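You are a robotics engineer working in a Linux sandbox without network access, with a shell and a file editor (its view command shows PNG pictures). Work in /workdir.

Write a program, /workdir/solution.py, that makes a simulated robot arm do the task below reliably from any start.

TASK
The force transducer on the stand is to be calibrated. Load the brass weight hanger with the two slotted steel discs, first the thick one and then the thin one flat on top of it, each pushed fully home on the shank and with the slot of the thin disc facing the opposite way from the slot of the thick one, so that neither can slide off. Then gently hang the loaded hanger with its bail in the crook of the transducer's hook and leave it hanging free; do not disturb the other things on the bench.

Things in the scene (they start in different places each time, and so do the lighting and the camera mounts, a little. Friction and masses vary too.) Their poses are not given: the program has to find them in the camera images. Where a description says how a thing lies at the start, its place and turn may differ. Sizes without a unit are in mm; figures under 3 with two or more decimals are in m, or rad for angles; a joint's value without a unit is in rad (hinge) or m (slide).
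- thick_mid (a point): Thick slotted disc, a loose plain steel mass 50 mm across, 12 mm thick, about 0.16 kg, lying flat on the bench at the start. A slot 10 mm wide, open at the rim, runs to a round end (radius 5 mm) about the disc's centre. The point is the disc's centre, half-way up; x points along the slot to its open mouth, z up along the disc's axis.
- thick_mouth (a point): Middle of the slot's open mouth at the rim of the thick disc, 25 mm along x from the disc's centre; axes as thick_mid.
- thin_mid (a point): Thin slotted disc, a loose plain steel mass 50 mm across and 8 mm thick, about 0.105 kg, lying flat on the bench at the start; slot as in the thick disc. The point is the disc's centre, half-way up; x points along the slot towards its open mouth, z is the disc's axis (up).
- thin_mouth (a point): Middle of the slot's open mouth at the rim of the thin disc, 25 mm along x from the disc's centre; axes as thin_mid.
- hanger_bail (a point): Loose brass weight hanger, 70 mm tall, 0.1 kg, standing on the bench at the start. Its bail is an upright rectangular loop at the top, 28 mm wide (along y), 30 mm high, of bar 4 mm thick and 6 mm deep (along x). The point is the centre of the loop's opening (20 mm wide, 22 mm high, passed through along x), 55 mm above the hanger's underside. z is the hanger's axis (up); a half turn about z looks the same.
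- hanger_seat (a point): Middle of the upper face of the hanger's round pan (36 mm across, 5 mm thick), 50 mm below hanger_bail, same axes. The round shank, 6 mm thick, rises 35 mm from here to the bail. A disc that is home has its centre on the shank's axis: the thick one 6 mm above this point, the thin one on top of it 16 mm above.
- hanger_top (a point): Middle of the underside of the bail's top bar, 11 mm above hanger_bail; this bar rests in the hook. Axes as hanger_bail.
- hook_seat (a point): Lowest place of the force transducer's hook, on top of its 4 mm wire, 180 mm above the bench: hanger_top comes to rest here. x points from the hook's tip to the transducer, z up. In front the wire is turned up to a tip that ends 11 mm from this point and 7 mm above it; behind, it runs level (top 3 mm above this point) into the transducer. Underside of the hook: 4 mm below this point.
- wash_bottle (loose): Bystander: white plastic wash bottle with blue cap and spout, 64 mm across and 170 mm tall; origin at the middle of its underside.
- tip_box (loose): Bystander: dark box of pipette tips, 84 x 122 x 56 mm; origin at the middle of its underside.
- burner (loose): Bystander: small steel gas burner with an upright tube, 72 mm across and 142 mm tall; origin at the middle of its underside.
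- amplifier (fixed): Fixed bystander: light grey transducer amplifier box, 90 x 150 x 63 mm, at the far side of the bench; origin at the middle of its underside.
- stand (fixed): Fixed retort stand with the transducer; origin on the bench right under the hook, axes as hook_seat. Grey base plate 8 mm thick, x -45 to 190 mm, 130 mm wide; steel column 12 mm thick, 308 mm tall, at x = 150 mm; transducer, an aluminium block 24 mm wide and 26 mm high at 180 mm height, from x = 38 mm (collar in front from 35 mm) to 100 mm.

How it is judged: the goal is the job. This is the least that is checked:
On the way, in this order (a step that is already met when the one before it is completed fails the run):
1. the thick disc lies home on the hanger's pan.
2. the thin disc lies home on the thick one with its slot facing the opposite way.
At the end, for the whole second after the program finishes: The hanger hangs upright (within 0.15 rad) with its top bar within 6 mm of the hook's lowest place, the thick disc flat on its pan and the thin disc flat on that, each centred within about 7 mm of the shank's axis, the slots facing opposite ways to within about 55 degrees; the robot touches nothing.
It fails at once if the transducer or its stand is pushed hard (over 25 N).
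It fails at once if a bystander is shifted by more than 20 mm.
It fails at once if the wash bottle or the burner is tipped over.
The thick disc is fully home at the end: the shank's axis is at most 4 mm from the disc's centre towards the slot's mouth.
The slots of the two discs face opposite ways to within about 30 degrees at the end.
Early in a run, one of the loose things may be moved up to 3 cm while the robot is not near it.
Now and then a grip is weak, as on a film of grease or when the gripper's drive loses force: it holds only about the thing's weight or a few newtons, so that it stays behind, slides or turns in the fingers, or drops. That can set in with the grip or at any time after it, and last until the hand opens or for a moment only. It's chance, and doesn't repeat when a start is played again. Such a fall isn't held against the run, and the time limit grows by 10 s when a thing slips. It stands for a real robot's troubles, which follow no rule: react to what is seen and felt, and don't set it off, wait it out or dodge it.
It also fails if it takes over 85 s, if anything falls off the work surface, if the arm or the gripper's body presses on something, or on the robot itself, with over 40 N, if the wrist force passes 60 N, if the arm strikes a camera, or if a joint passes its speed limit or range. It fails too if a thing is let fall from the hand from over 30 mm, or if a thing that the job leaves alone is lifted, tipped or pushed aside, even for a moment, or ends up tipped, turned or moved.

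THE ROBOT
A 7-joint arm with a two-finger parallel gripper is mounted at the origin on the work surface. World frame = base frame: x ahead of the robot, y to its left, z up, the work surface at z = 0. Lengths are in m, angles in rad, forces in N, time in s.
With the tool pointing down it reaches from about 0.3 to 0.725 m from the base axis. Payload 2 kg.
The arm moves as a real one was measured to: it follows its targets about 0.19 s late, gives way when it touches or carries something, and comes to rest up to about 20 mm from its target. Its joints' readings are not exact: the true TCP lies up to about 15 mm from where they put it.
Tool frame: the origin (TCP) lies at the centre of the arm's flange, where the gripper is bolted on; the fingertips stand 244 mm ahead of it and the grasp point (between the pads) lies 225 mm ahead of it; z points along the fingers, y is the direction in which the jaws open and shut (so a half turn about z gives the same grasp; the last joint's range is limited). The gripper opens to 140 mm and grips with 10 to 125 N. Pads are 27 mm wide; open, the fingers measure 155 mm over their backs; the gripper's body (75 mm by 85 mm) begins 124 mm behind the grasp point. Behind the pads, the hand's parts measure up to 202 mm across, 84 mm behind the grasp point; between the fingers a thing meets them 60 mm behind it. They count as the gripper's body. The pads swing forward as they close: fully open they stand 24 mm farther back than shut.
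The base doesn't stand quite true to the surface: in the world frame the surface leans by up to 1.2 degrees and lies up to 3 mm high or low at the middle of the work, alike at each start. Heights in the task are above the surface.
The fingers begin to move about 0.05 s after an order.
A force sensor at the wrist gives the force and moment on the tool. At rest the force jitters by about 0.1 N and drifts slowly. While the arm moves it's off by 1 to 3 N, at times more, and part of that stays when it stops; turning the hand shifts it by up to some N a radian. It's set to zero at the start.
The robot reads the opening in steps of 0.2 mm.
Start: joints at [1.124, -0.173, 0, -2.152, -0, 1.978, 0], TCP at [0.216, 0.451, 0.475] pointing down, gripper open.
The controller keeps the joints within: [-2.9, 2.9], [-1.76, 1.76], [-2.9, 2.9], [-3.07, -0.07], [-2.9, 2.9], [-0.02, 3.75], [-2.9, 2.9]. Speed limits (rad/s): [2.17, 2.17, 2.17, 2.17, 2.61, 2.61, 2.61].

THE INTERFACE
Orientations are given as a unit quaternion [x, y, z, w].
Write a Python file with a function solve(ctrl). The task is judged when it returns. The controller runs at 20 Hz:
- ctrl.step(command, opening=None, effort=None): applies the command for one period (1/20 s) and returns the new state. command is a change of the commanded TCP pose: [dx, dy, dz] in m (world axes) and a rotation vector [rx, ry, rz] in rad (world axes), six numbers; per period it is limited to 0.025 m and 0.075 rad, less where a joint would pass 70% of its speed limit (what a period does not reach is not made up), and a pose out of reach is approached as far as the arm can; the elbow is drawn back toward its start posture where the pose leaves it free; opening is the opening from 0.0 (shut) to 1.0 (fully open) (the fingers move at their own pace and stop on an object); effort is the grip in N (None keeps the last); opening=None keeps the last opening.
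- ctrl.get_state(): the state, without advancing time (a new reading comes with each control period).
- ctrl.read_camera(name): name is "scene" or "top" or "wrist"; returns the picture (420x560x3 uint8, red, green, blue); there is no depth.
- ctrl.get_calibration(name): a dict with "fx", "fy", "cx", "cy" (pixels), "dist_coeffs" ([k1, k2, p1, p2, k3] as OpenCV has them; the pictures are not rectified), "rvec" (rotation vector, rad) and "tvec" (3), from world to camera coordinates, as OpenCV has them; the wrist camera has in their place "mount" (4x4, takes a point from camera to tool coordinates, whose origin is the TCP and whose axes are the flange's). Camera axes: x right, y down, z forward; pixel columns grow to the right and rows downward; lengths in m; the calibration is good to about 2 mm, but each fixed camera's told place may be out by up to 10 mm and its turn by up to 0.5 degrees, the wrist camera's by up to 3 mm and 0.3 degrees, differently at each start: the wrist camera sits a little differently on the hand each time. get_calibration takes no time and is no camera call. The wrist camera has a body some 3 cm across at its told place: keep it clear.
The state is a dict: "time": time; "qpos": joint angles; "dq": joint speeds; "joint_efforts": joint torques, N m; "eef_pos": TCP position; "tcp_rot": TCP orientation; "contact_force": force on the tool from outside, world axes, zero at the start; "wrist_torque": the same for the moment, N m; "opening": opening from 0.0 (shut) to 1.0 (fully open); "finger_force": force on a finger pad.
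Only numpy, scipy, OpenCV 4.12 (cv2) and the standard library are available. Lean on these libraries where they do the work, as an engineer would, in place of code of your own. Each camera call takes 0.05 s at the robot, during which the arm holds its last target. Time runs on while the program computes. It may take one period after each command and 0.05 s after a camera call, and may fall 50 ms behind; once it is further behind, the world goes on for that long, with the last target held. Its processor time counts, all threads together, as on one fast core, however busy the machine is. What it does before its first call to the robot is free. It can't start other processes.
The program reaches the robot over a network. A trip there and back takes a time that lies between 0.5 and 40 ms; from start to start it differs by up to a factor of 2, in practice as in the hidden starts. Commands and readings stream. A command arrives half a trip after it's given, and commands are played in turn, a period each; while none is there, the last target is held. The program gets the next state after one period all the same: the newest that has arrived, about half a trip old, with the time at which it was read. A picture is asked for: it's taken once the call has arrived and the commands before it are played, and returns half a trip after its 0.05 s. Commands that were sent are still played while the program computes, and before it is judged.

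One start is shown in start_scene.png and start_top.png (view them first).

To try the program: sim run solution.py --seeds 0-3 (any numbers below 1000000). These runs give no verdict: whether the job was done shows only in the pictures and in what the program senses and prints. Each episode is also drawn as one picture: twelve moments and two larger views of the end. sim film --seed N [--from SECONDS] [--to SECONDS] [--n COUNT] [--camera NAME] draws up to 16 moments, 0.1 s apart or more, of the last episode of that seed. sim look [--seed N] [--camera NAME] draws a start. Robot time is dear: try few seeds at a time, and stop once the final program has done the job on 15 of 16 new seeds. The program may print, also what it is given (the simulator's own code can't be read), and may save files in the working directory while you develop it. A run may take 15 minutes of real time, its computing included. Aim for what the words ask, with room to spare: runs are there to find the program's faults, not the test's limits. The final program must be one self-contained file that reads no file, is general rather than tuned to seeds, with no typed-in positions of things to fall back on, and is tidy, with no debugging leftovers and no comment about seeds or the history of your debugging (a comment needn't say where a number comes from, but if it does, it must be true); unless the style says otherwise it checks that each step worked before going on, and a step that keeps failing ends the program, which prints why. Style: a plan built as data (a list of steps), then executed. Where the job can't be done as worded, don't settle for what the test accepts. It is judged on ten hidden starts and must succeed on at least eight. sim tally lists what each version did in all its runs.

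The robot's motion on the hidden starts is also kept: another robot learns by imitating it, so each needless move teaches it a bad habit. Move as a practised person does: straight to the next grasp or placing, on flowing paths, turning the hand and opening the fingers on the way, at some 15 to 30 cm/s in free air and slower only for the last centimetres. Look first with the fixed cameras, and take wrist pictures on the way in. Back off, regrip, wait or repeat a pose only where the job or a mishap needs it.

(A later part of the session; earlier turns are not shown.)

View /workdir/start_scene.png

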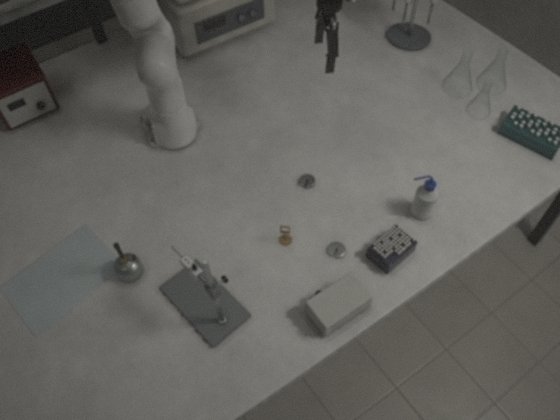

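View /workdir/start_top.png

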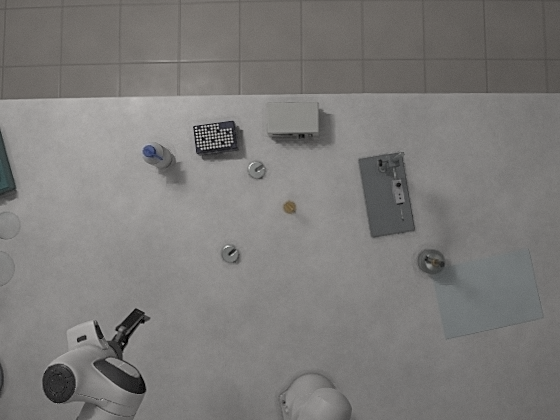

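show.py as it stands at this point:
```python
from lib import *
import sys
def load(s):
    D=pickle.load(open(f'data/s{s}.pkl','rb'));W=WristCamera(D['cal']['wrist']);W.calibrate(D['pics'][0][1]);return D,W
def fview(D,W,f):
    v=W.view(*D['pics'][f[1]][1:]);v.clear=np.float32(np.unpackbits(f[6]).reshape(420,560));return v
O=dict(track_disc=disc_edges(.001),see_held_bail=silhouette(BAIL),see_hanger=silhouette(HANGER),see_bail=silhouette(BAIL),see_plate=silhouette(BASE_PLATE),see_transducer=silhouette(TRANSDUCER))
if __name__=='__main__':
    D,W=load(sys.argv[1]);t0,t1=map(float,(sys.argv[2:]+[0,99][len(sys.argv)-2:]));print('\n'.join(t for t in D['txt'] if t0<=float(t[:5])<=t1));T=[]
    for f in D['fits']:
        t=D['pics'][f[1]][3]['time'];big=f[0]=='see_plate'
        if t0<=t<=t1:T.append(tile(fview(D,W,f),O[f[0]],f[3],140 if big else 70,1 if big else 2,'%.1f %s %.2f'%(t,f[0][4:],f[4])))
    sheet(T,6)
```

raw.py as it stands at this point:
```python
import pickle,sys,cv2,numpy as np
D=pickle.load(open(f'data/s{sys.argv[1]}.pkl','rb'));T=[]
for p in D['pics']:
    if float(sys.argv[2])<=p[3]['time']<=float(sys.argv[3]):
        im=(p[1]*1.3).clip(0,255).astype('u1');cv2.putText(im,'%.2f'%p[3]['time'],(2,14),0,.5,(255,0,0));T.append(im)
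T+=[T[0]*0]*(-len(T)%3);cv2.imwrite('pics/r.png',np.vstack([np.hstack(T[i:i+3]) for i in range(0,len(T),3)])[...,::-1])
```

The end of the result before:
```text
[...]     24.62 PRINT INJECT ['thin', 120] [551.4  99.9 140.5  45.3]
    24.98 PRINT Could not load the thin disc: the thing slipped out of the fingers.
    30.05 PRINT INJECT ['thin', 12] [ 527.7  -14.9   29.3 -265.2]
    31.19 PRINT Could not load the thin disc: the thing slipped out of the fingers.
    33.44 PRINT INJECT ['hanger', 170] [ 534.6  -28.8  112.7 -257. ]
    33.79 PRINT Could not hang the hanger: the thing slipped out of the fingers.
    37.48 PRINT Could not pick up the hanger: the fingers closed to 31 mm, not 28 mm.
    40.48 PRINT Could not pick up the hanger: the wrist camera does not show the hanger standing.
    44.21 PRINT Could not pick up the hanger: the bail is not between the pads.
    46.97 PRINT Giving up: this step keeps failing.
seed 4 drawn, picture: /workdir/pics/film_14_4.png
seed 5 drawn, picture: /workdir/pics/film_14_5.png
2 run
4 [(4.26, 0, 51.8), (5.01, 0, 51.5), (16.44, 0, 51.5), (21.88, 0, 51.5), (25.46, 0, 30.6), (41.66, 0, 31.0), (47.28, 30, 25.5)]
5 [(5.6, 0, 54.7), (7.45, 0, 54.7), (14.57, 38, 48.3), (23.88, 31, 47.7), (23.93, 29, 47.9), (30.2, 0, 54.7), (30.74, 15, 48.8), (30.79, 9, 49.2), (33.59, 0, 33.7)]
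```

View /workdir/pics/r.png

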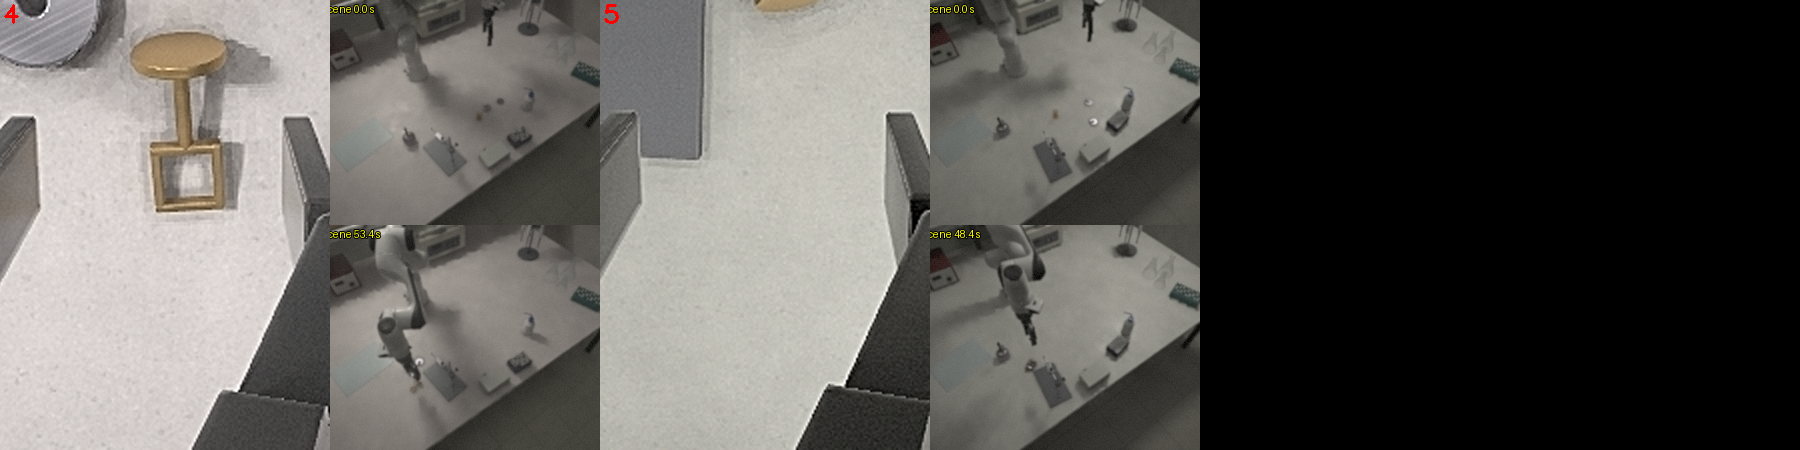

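```bash
cd /workdir; python3 show.py 4 22 47 | grep -v 'in hand'; python3 show.py 5 0 38| grep -v 'in hand'; python3 raw.py 4 25.5 47; mv pics/r.png pics/r2.png; python3 raw.py 5 33 41; python3 raw.py 5 12.9 13.4; mv pics/r.png pics/r3.png; python3 raw.py 5 34 38; python3 -c "
import cv2,numpy as np
cv2.imwrite('pics/r.png',np.vstack([cv2.imread('pics/r3.png'),cv2.imread('pics/r.png')]))"
```

View /workdir/pics/r2.png

View /workdir/pics/r.png

```text
22.23 touch [ 567.8  125.8   25.7 -562.6] [-1.  -0.1  5.3]
22.30    see_bail [ 563.7  127.1    7.5 2620.5] 0.86 0.91
22.30    track_disc [ 562.8  128.9   32.5 -562.8] 0.94 0.47
22.30 ON SHANK [-1.8  1. ] 177.6 deg
22.63    see_bail [ 563.9  127.1    7.5 2635.2] 0.93 1.00
22.63    track_disc [ 562.8  128.9   32.5 -562.8] 1.00 0.67
22.63 ON SHANK [-1.8  0.9] 176.8 deg
22.63 == pick_hanger
23.68 grip [ 563.8  127.5   41.4 -508.8] 26.7 34.4
23.76    see_bail [ 563.2  125.9    7.4 -550.3] 0.89 0.51
23.76 == hang
23.76 travel [ 539.1 -179.6  168.4  129.2] 2.24
25.36 PRINT INJECT ['hanger', 170] [ 553.3   -8.   167.6 -228.3]
25.66 PRINT Could not hang the hanger: the thing slipped out of the fingers.
25.66 == recover hanger
26.19    see_bail [582.2 -34.    7.5 698. ] 0.00 0.77
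26.19 travel [564.6 -91.9 240.   81.2] 0.90
27.43    see_bail [ 498.2 -241.4    7.5 2077.8] 0.48 1.00
27.43 travel [ 215.8  450.4  229.2 1124. ] 3.31
30.93 == pick_hanger
30.93 travel [ 498.  -254.    85.5  -51. ] 4.06
35.12    see_bail [ 503.5 -260.8    7.5 2704.6] 0.56 1.00
35.12 PRINT Could not pick up the hanger: the wrist camera does not show the hanger standing.
35.12 == recover hanger
35.80    see_bail [ 503.4 -260.9    7.5 2707.8] 0.60 1.00
35.80 travel [ 518. -255.  240.  -51.] 0.85
36.88    see_bail [ 503.  -263.5    7.5 2731.2] 0.77 1.00
36.88 == pick_hanger
36.88 travel [ 503.  -263.5   85.5 -410.4] 0.86
37.96    see_bail [ 503.9 -261.4    7.5 2703.3] 0.69 1.00
39.71 grip [ 497.5 -258.8   31.7 -439.1] 27.1 34.6
39.79    see_bail [ 502.9 -263.7    7.4 -431.3] 0.78 0.52
39.79 == hang
39.79 travel [ 532.2 -180.5  158.6  129.2] 1.11
41.12    see_held_bail [ 535.  -183.   134.    85.5] 0.77 0.53
41.12    see_plate [ 581.5 -187.2   -0.4  114.1] 0.80 0.44
41.12    see_transducer [ 572.9 -183.5    7.5  129.1] 0.67 0.25
41.56    see_held_bail [ 544.7 -181.3  131.2  126.7] 0.80 0.53
41.56    see_transducer [ 572.7 -182.6    7.5  128.8] 0.75 0.37
41.56 PRINT INJECT ['hanger', 34] [ 539.3 -184.7  157.5  128.2]
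41.86 PRINT Could not hang the hanger: the thing slipped out of the fingers.
41.86 == recover hanger
43.19    see_bail [ 582.3 -194.9  121.5 -169.2] 0.00 1.00
43.27    see_bail [ 563.6 -230.8   15.5 2008.6] 0.62 1.00
43.27 == pick_hanger
43.27 travel [  563.6  -230.8    93.5 -1133. ] 1.92
45.40    see_bail [ 570.3 -223.9   15.5 1829.3] 0.64 1.00
46.55 grip [  572.1  -224.3    45.6 -1310.4] 25.5 29.6
46.63    see_bail [  577.1  -216.1    15.9 -1274.9] 0.40 0.50
46.63 PRINT Could not pick up the hanger: the bail is not between the pads.
46.63 == recover hanger
46.63 travel [  582.8  -286.4    48.5 -1312.3] 0.59
 0.34    see_hanger [484.6   3.7   0.  311.3] 0.54 1.00
 0.34 survey True {'thick': array([ 663.2,  168.8,   17. , 4607.7]), 'thin': array([ 531.4,  232. ,   13. , 3560.5])} [495.    4.    5.  311.3] [ 646.6 -155.9    0.  -132.6]
 0.34 == pick_disc thick
 0.34 travel [  663.2   168.8    21.1 -1675.5] 3.62
 3.95    track_disc [ 662.8  166.2   16.1 4607.8] 1.00 1.00
 4.90 touch [  665.3   165.5     3.5 -1683.3] [-0.9 -0.1  4.8]
 5.45 grip [  665.3   166.9     7.4 -1681.2] 47.7 36.8
 5.45 == load_disc thick
 5.45 travel [449.7  -8.4  23.  261.8] 2.80
 5.45 PRINT INJECT ['thick', 500] [  665.3   166.9     7.4 -1681.2]
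 7.15    track_disc [ 544.7   74.1  108.  -623.5] 1.00 0.80
 7.15    track_disc [ 544.7   74.1  108.  -632. ] 0.98 0.80
 7.15    see_hanger [ 514.6  -12.6    7.4 2819.1] 1.00 0.45
 7.30 PRINT INJECT ['thick', 70] [ 519.    54.    98.8 -423.5]
 7.65 PRINT Could not load the thick disc: the thing slipped out of the fingers.
 7.65 == recover thick
 8.15 travel [516.7  22.7 110.  154.9] 0.57
 9.04    track_disc [ 509.5   44.6   18.  5803.1] 0.99 0.96
 9.04 == pick_disc thick
 9.04 travel [ 509.5   44.6   22.1 -776.7] 1.47
 9.13    track_disc [ 509.6   45.    17.6 5794.5] 1.00 0.97
10.28    track_disc [ 509.7   44.4   17.  5794.6] 0.97 1.00
11.07 touch [ 507.3   43.4    4.3 -786.6] [-8.   1.3 34.1]
11.62 grip [ 508.6   43.     7.1 -784.7] 48.3 35.8
11.62 == load_disc thick
11.62 travel [ 470.    -2.4   23.  -523.6] 1.16
12.43    track_disc [ 490.1   24.3  100.  -356. ] 0.97 0.83
12.43    track_disc [ 490.1   24.2  100.  -347.3] 0.99 0.82
12.43    see_hanger [538.  -37.6   7.4 362.5] 0.15 0.86
12.62    track_disc [ 476.     3.8  113.  -260.7] 1.00 0.83
12.62    track_disc [ 476.     3.9  113.  -269.5] 1.00 0.83
12.62    see_hanger [ 526.9  -21.5    7.4 1648.3] 0.22 0.69
13.27    track_disc [ 467.6   -2.1   35.5 -225.8] 0.97 0.82
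13.27    track_disc [ 467.7   -1.9   35.5 -243.3] 0.96 0.82
13.27    see_hanger [ 516.8  -11.5    7.4 2784.3] 1.00 0.38
13.27 PRINT Could not load the thick disc: the wrist camera does not show the hanger.
13.27 == recover thick
13.27 travel [ 459.7    8.8   20.  -523.6] 0.35
14.57 touch [ 459.8    8.1    7.4 -524.3] [-2.8  0.4  7.9]
15.21    track_disc [ 457.     9.5   19.1 6047.4] 0.97 1.00
15.21 == pick_disc thick
15.21 travel [ 457.     9.5   23.2 -235.8] 0.57
15.30    track_disc [ 457.     9.5   19.6 6047.4] 0.97 1.00
15.55    track_disc [ 456.8    9.5   20.9 6056.1] 0.97 1.00
16.90 touch [ 456.3    8.9    5.2 -225.5] [-2.8 -0.1 11.4]
17.45 grip [ 458.1    9.2    9.  -226.4] 47.7 36.5
17.45 == load_disc thick
17.45 travel [ 471.4   -1.    23.  -261.8] 0.47
18.15    track_disc [ 469.8    3.8   36.6 -253.3] 0.93 0.80
18.15    track_disc [ 469.8    3.9   36.6 -270.7] 0.93 0.80
18.15    see_hanger [ 515.3  -10.5    7.4 2826.1] 1.00 0.79
19.85 touch [ 517.9  -11.5   13.  -261.2] [-3.1  0.5 12.4]
19.94    see_bail [ 516.4   -9.2    7.4 -301.6] 0.77 1.00
19.94    track_disc [ 516.8  -11.3   24.3 -280. ] 0.97 0.46
19.94 ON SHANK [ 0.9 -1.9] 1.2 deg
20.28    see_bail [ 516.7  -10.     7.4 -284.5] 0.75 1.00
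20.28    track_disc [ 517.7  -11.2   24.3 -280. ] 0.98 0.65
20.28 ON SHANK [ 1.3 -0.8] 0.3 deg
20.28 == pick_disc thin
20.28 travel [531.4 232.   17.1 418.9] 1.79
21.32    track_disc [ 532.8  232.4   12.2 3516.9] 0.98 1.00
22.02    track_disc [ 532.1  235.8   10.3 3534.3] 0.98 0.89
22.93 touch [534.2 239.1   3.8 396.5] [-1.5  0.2  5.2]
23.48 grip [534.5 235.9   7.9 395.1] 47.4 35.9
23.48 == load_disc thin
23.48 travel [ 563.1  -23.4   31.  -277.6] 1.75
24.62 PRINT INJECT ['thin', 120] [551.4  99.9 140.5  45.3]
24.98 PRINT Could not load the thin disc: the thing slipped out of the fingers.
24.98 == recover thin
25.77    track_disc [ 560.9   15.1   13.3 3176.3] 1.00 0.88
25.77 == pick_disc thin
25.77 travel [560.9  15.1  17.4  34.7] 0.65
26.32    see_bail [ 517.1  -12.5    7.4 2874.3] 0.85 1.00
26.32    track_disc [ 561.5   14.8   13.7 3167.6] 0.97 0.91
27.16 touch [561.7  15.3   4.8  25.1] [-4.   1.4  9.7]
27.71 grip [562.9  11.    8.1  25.6] 47.4 35.9
27.71 == load_disc thin
27.71 travel [ 562.9  -24.8   31.  -263.2] 1.18
29.15    track_disc [  558.6   -27.7    40.3 -3402.4] 1.00 0.80
29.15    track_disc [  558.6   -27.7    40.3 -3437.4] 0.98 0.78
29.15    see_bail [ 517.2  -12.2    7.4 -252. ] 0.84 1.00
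30.05 PRINT INJECT ['thin', 12] [ 527.7  -14.9   29.3 -265.2]
30.45 touch [ 521.   -13.6   26.8 -264.8] [-1.   0.1  7.4]
30.54    see_bail [ 517.1  -12.5    8.4 -261.5] 0.86 0.97
30.54    track_disc [  520.3   -13.9    33.4 -3439.3] 0.98 0.59
30.54 ON SHANK [-3.4  0.4] 177.9 deg
31.19 PRINT Could not load the thin disc: the thing slipped out of the fingers.
31.19 == recover thin
31.79    see_bail [ 519.    -9.2    8.4 -284.9] 0.91 1.00
31.79    track_disc [  518.6    -8.5    33.4 -3439.9] 1.00 0.84
31.79 ON SHANK [ 0.6 -0.5] 179.2 deg
31.79 == pick_hanger
32.64 grip [ 519.1   -8.    44.2 -282.1] 26.4 34.4
32.74    see_bail [ 519.3   -7.3    8.3 -226.1] 0.74 0.52
32.74 == hang
32.74 travel [ 610.2 -151.   171.2 -132.6] 1.16
33.44 PRINT INJECT ['hanger', 170] [ 534.6  -28.8  112.7 -257. ]
33.79 PRINT Could not hang the hanger: the thing slipped out of the fingers.
33.79 == recover hanger
34.58    see_bail [ 561.4 -164.5    8.4  706.9] 0.68 1.00
34.58 == pick_hanger
34.58 travel [ 561.4 -164.5   86.4  706.9] 1.20
36.02    see_bail [ 563.1 -161.     8.4 1457.7] 0.74 1.00
37.48 PRINT Could not pick up the hanger: the fingers closed to 31 mm, not 28 mm.
37.48 == recover hanger
```

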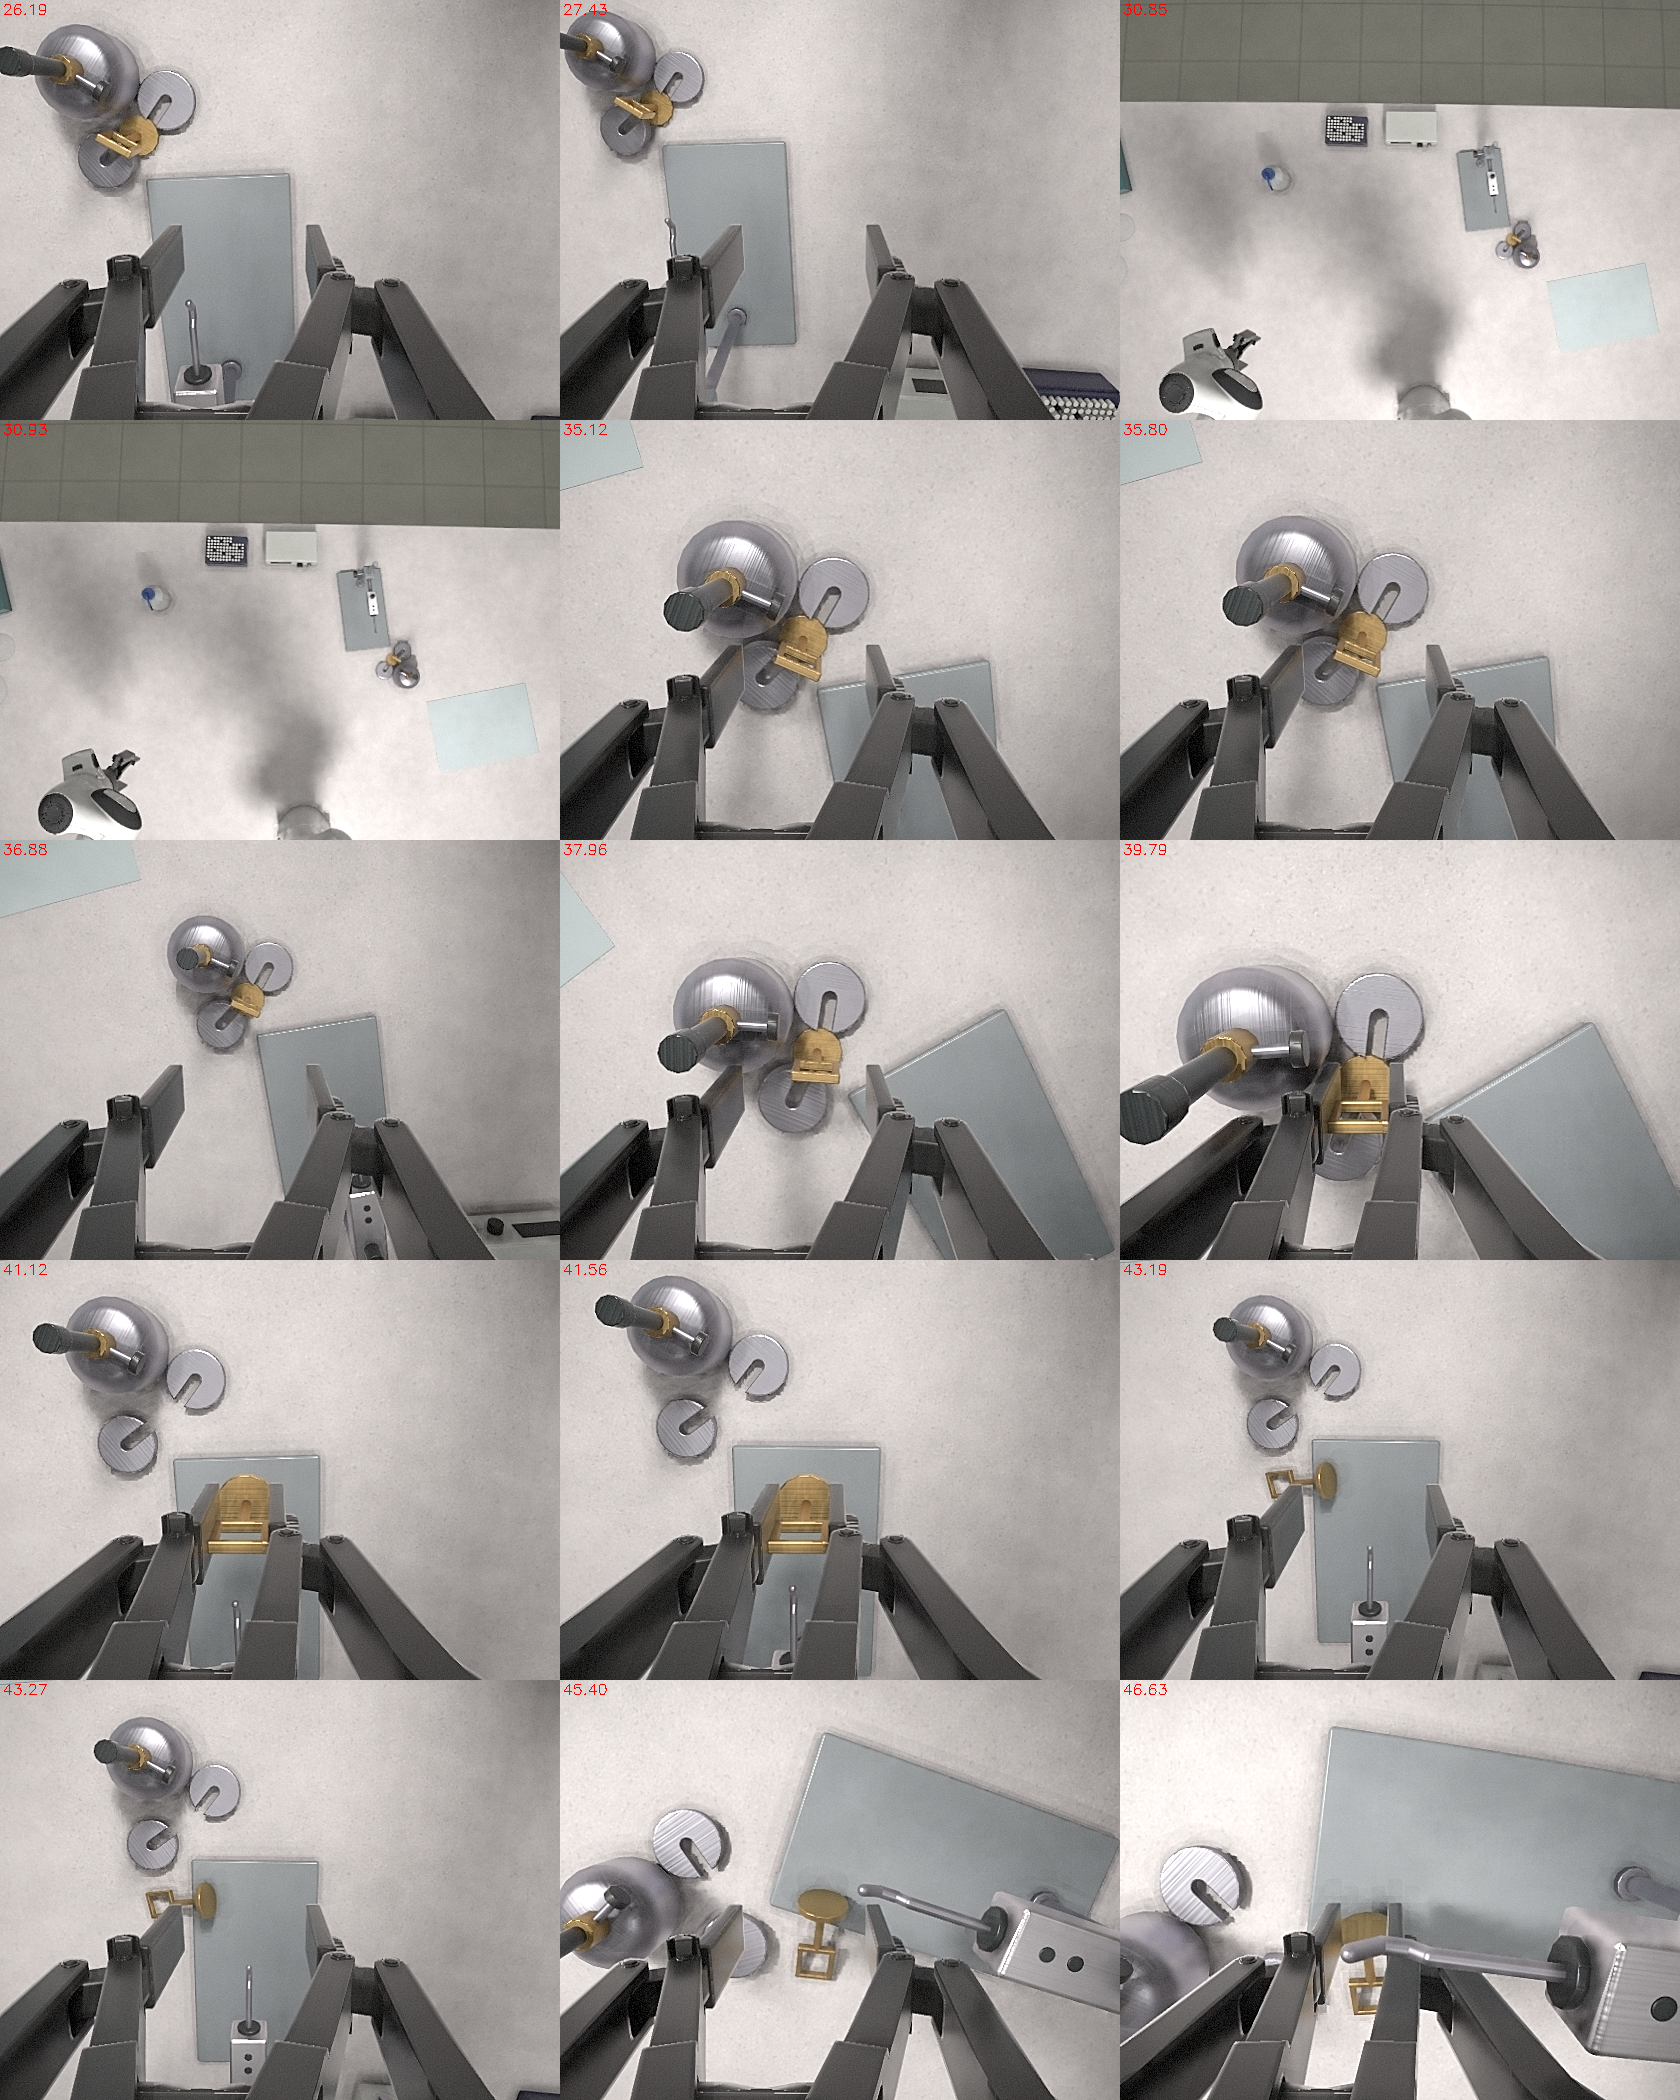

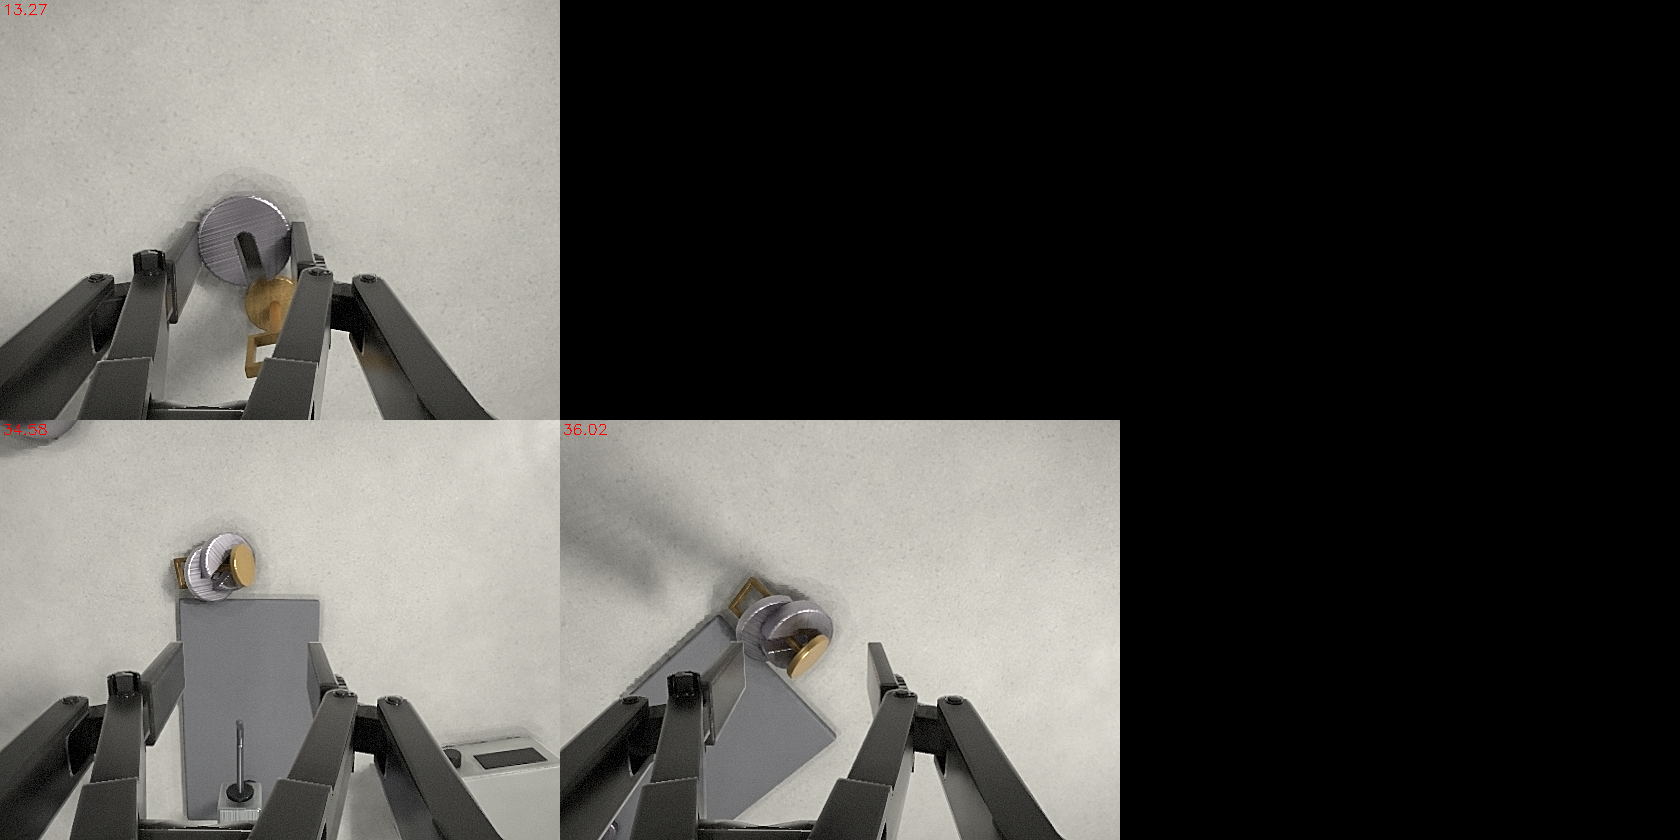

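```bash
cd /workdir; f=$(sim film --seed 5 --camera top --from 0 --to 6 --n 12 | grep -o '/workdir[^ ]*png'); cp $f pics/m.png; sim tally | tail -2
```

View /workdir/pics/m.png

```text
version 8, dev.py: 2 runs, on seeds 4-5; peak wrist force 15 N, highest fall 101 mm, largest shift of a thing to be left alone 9 mm
The program as it stands hasn't run.
```

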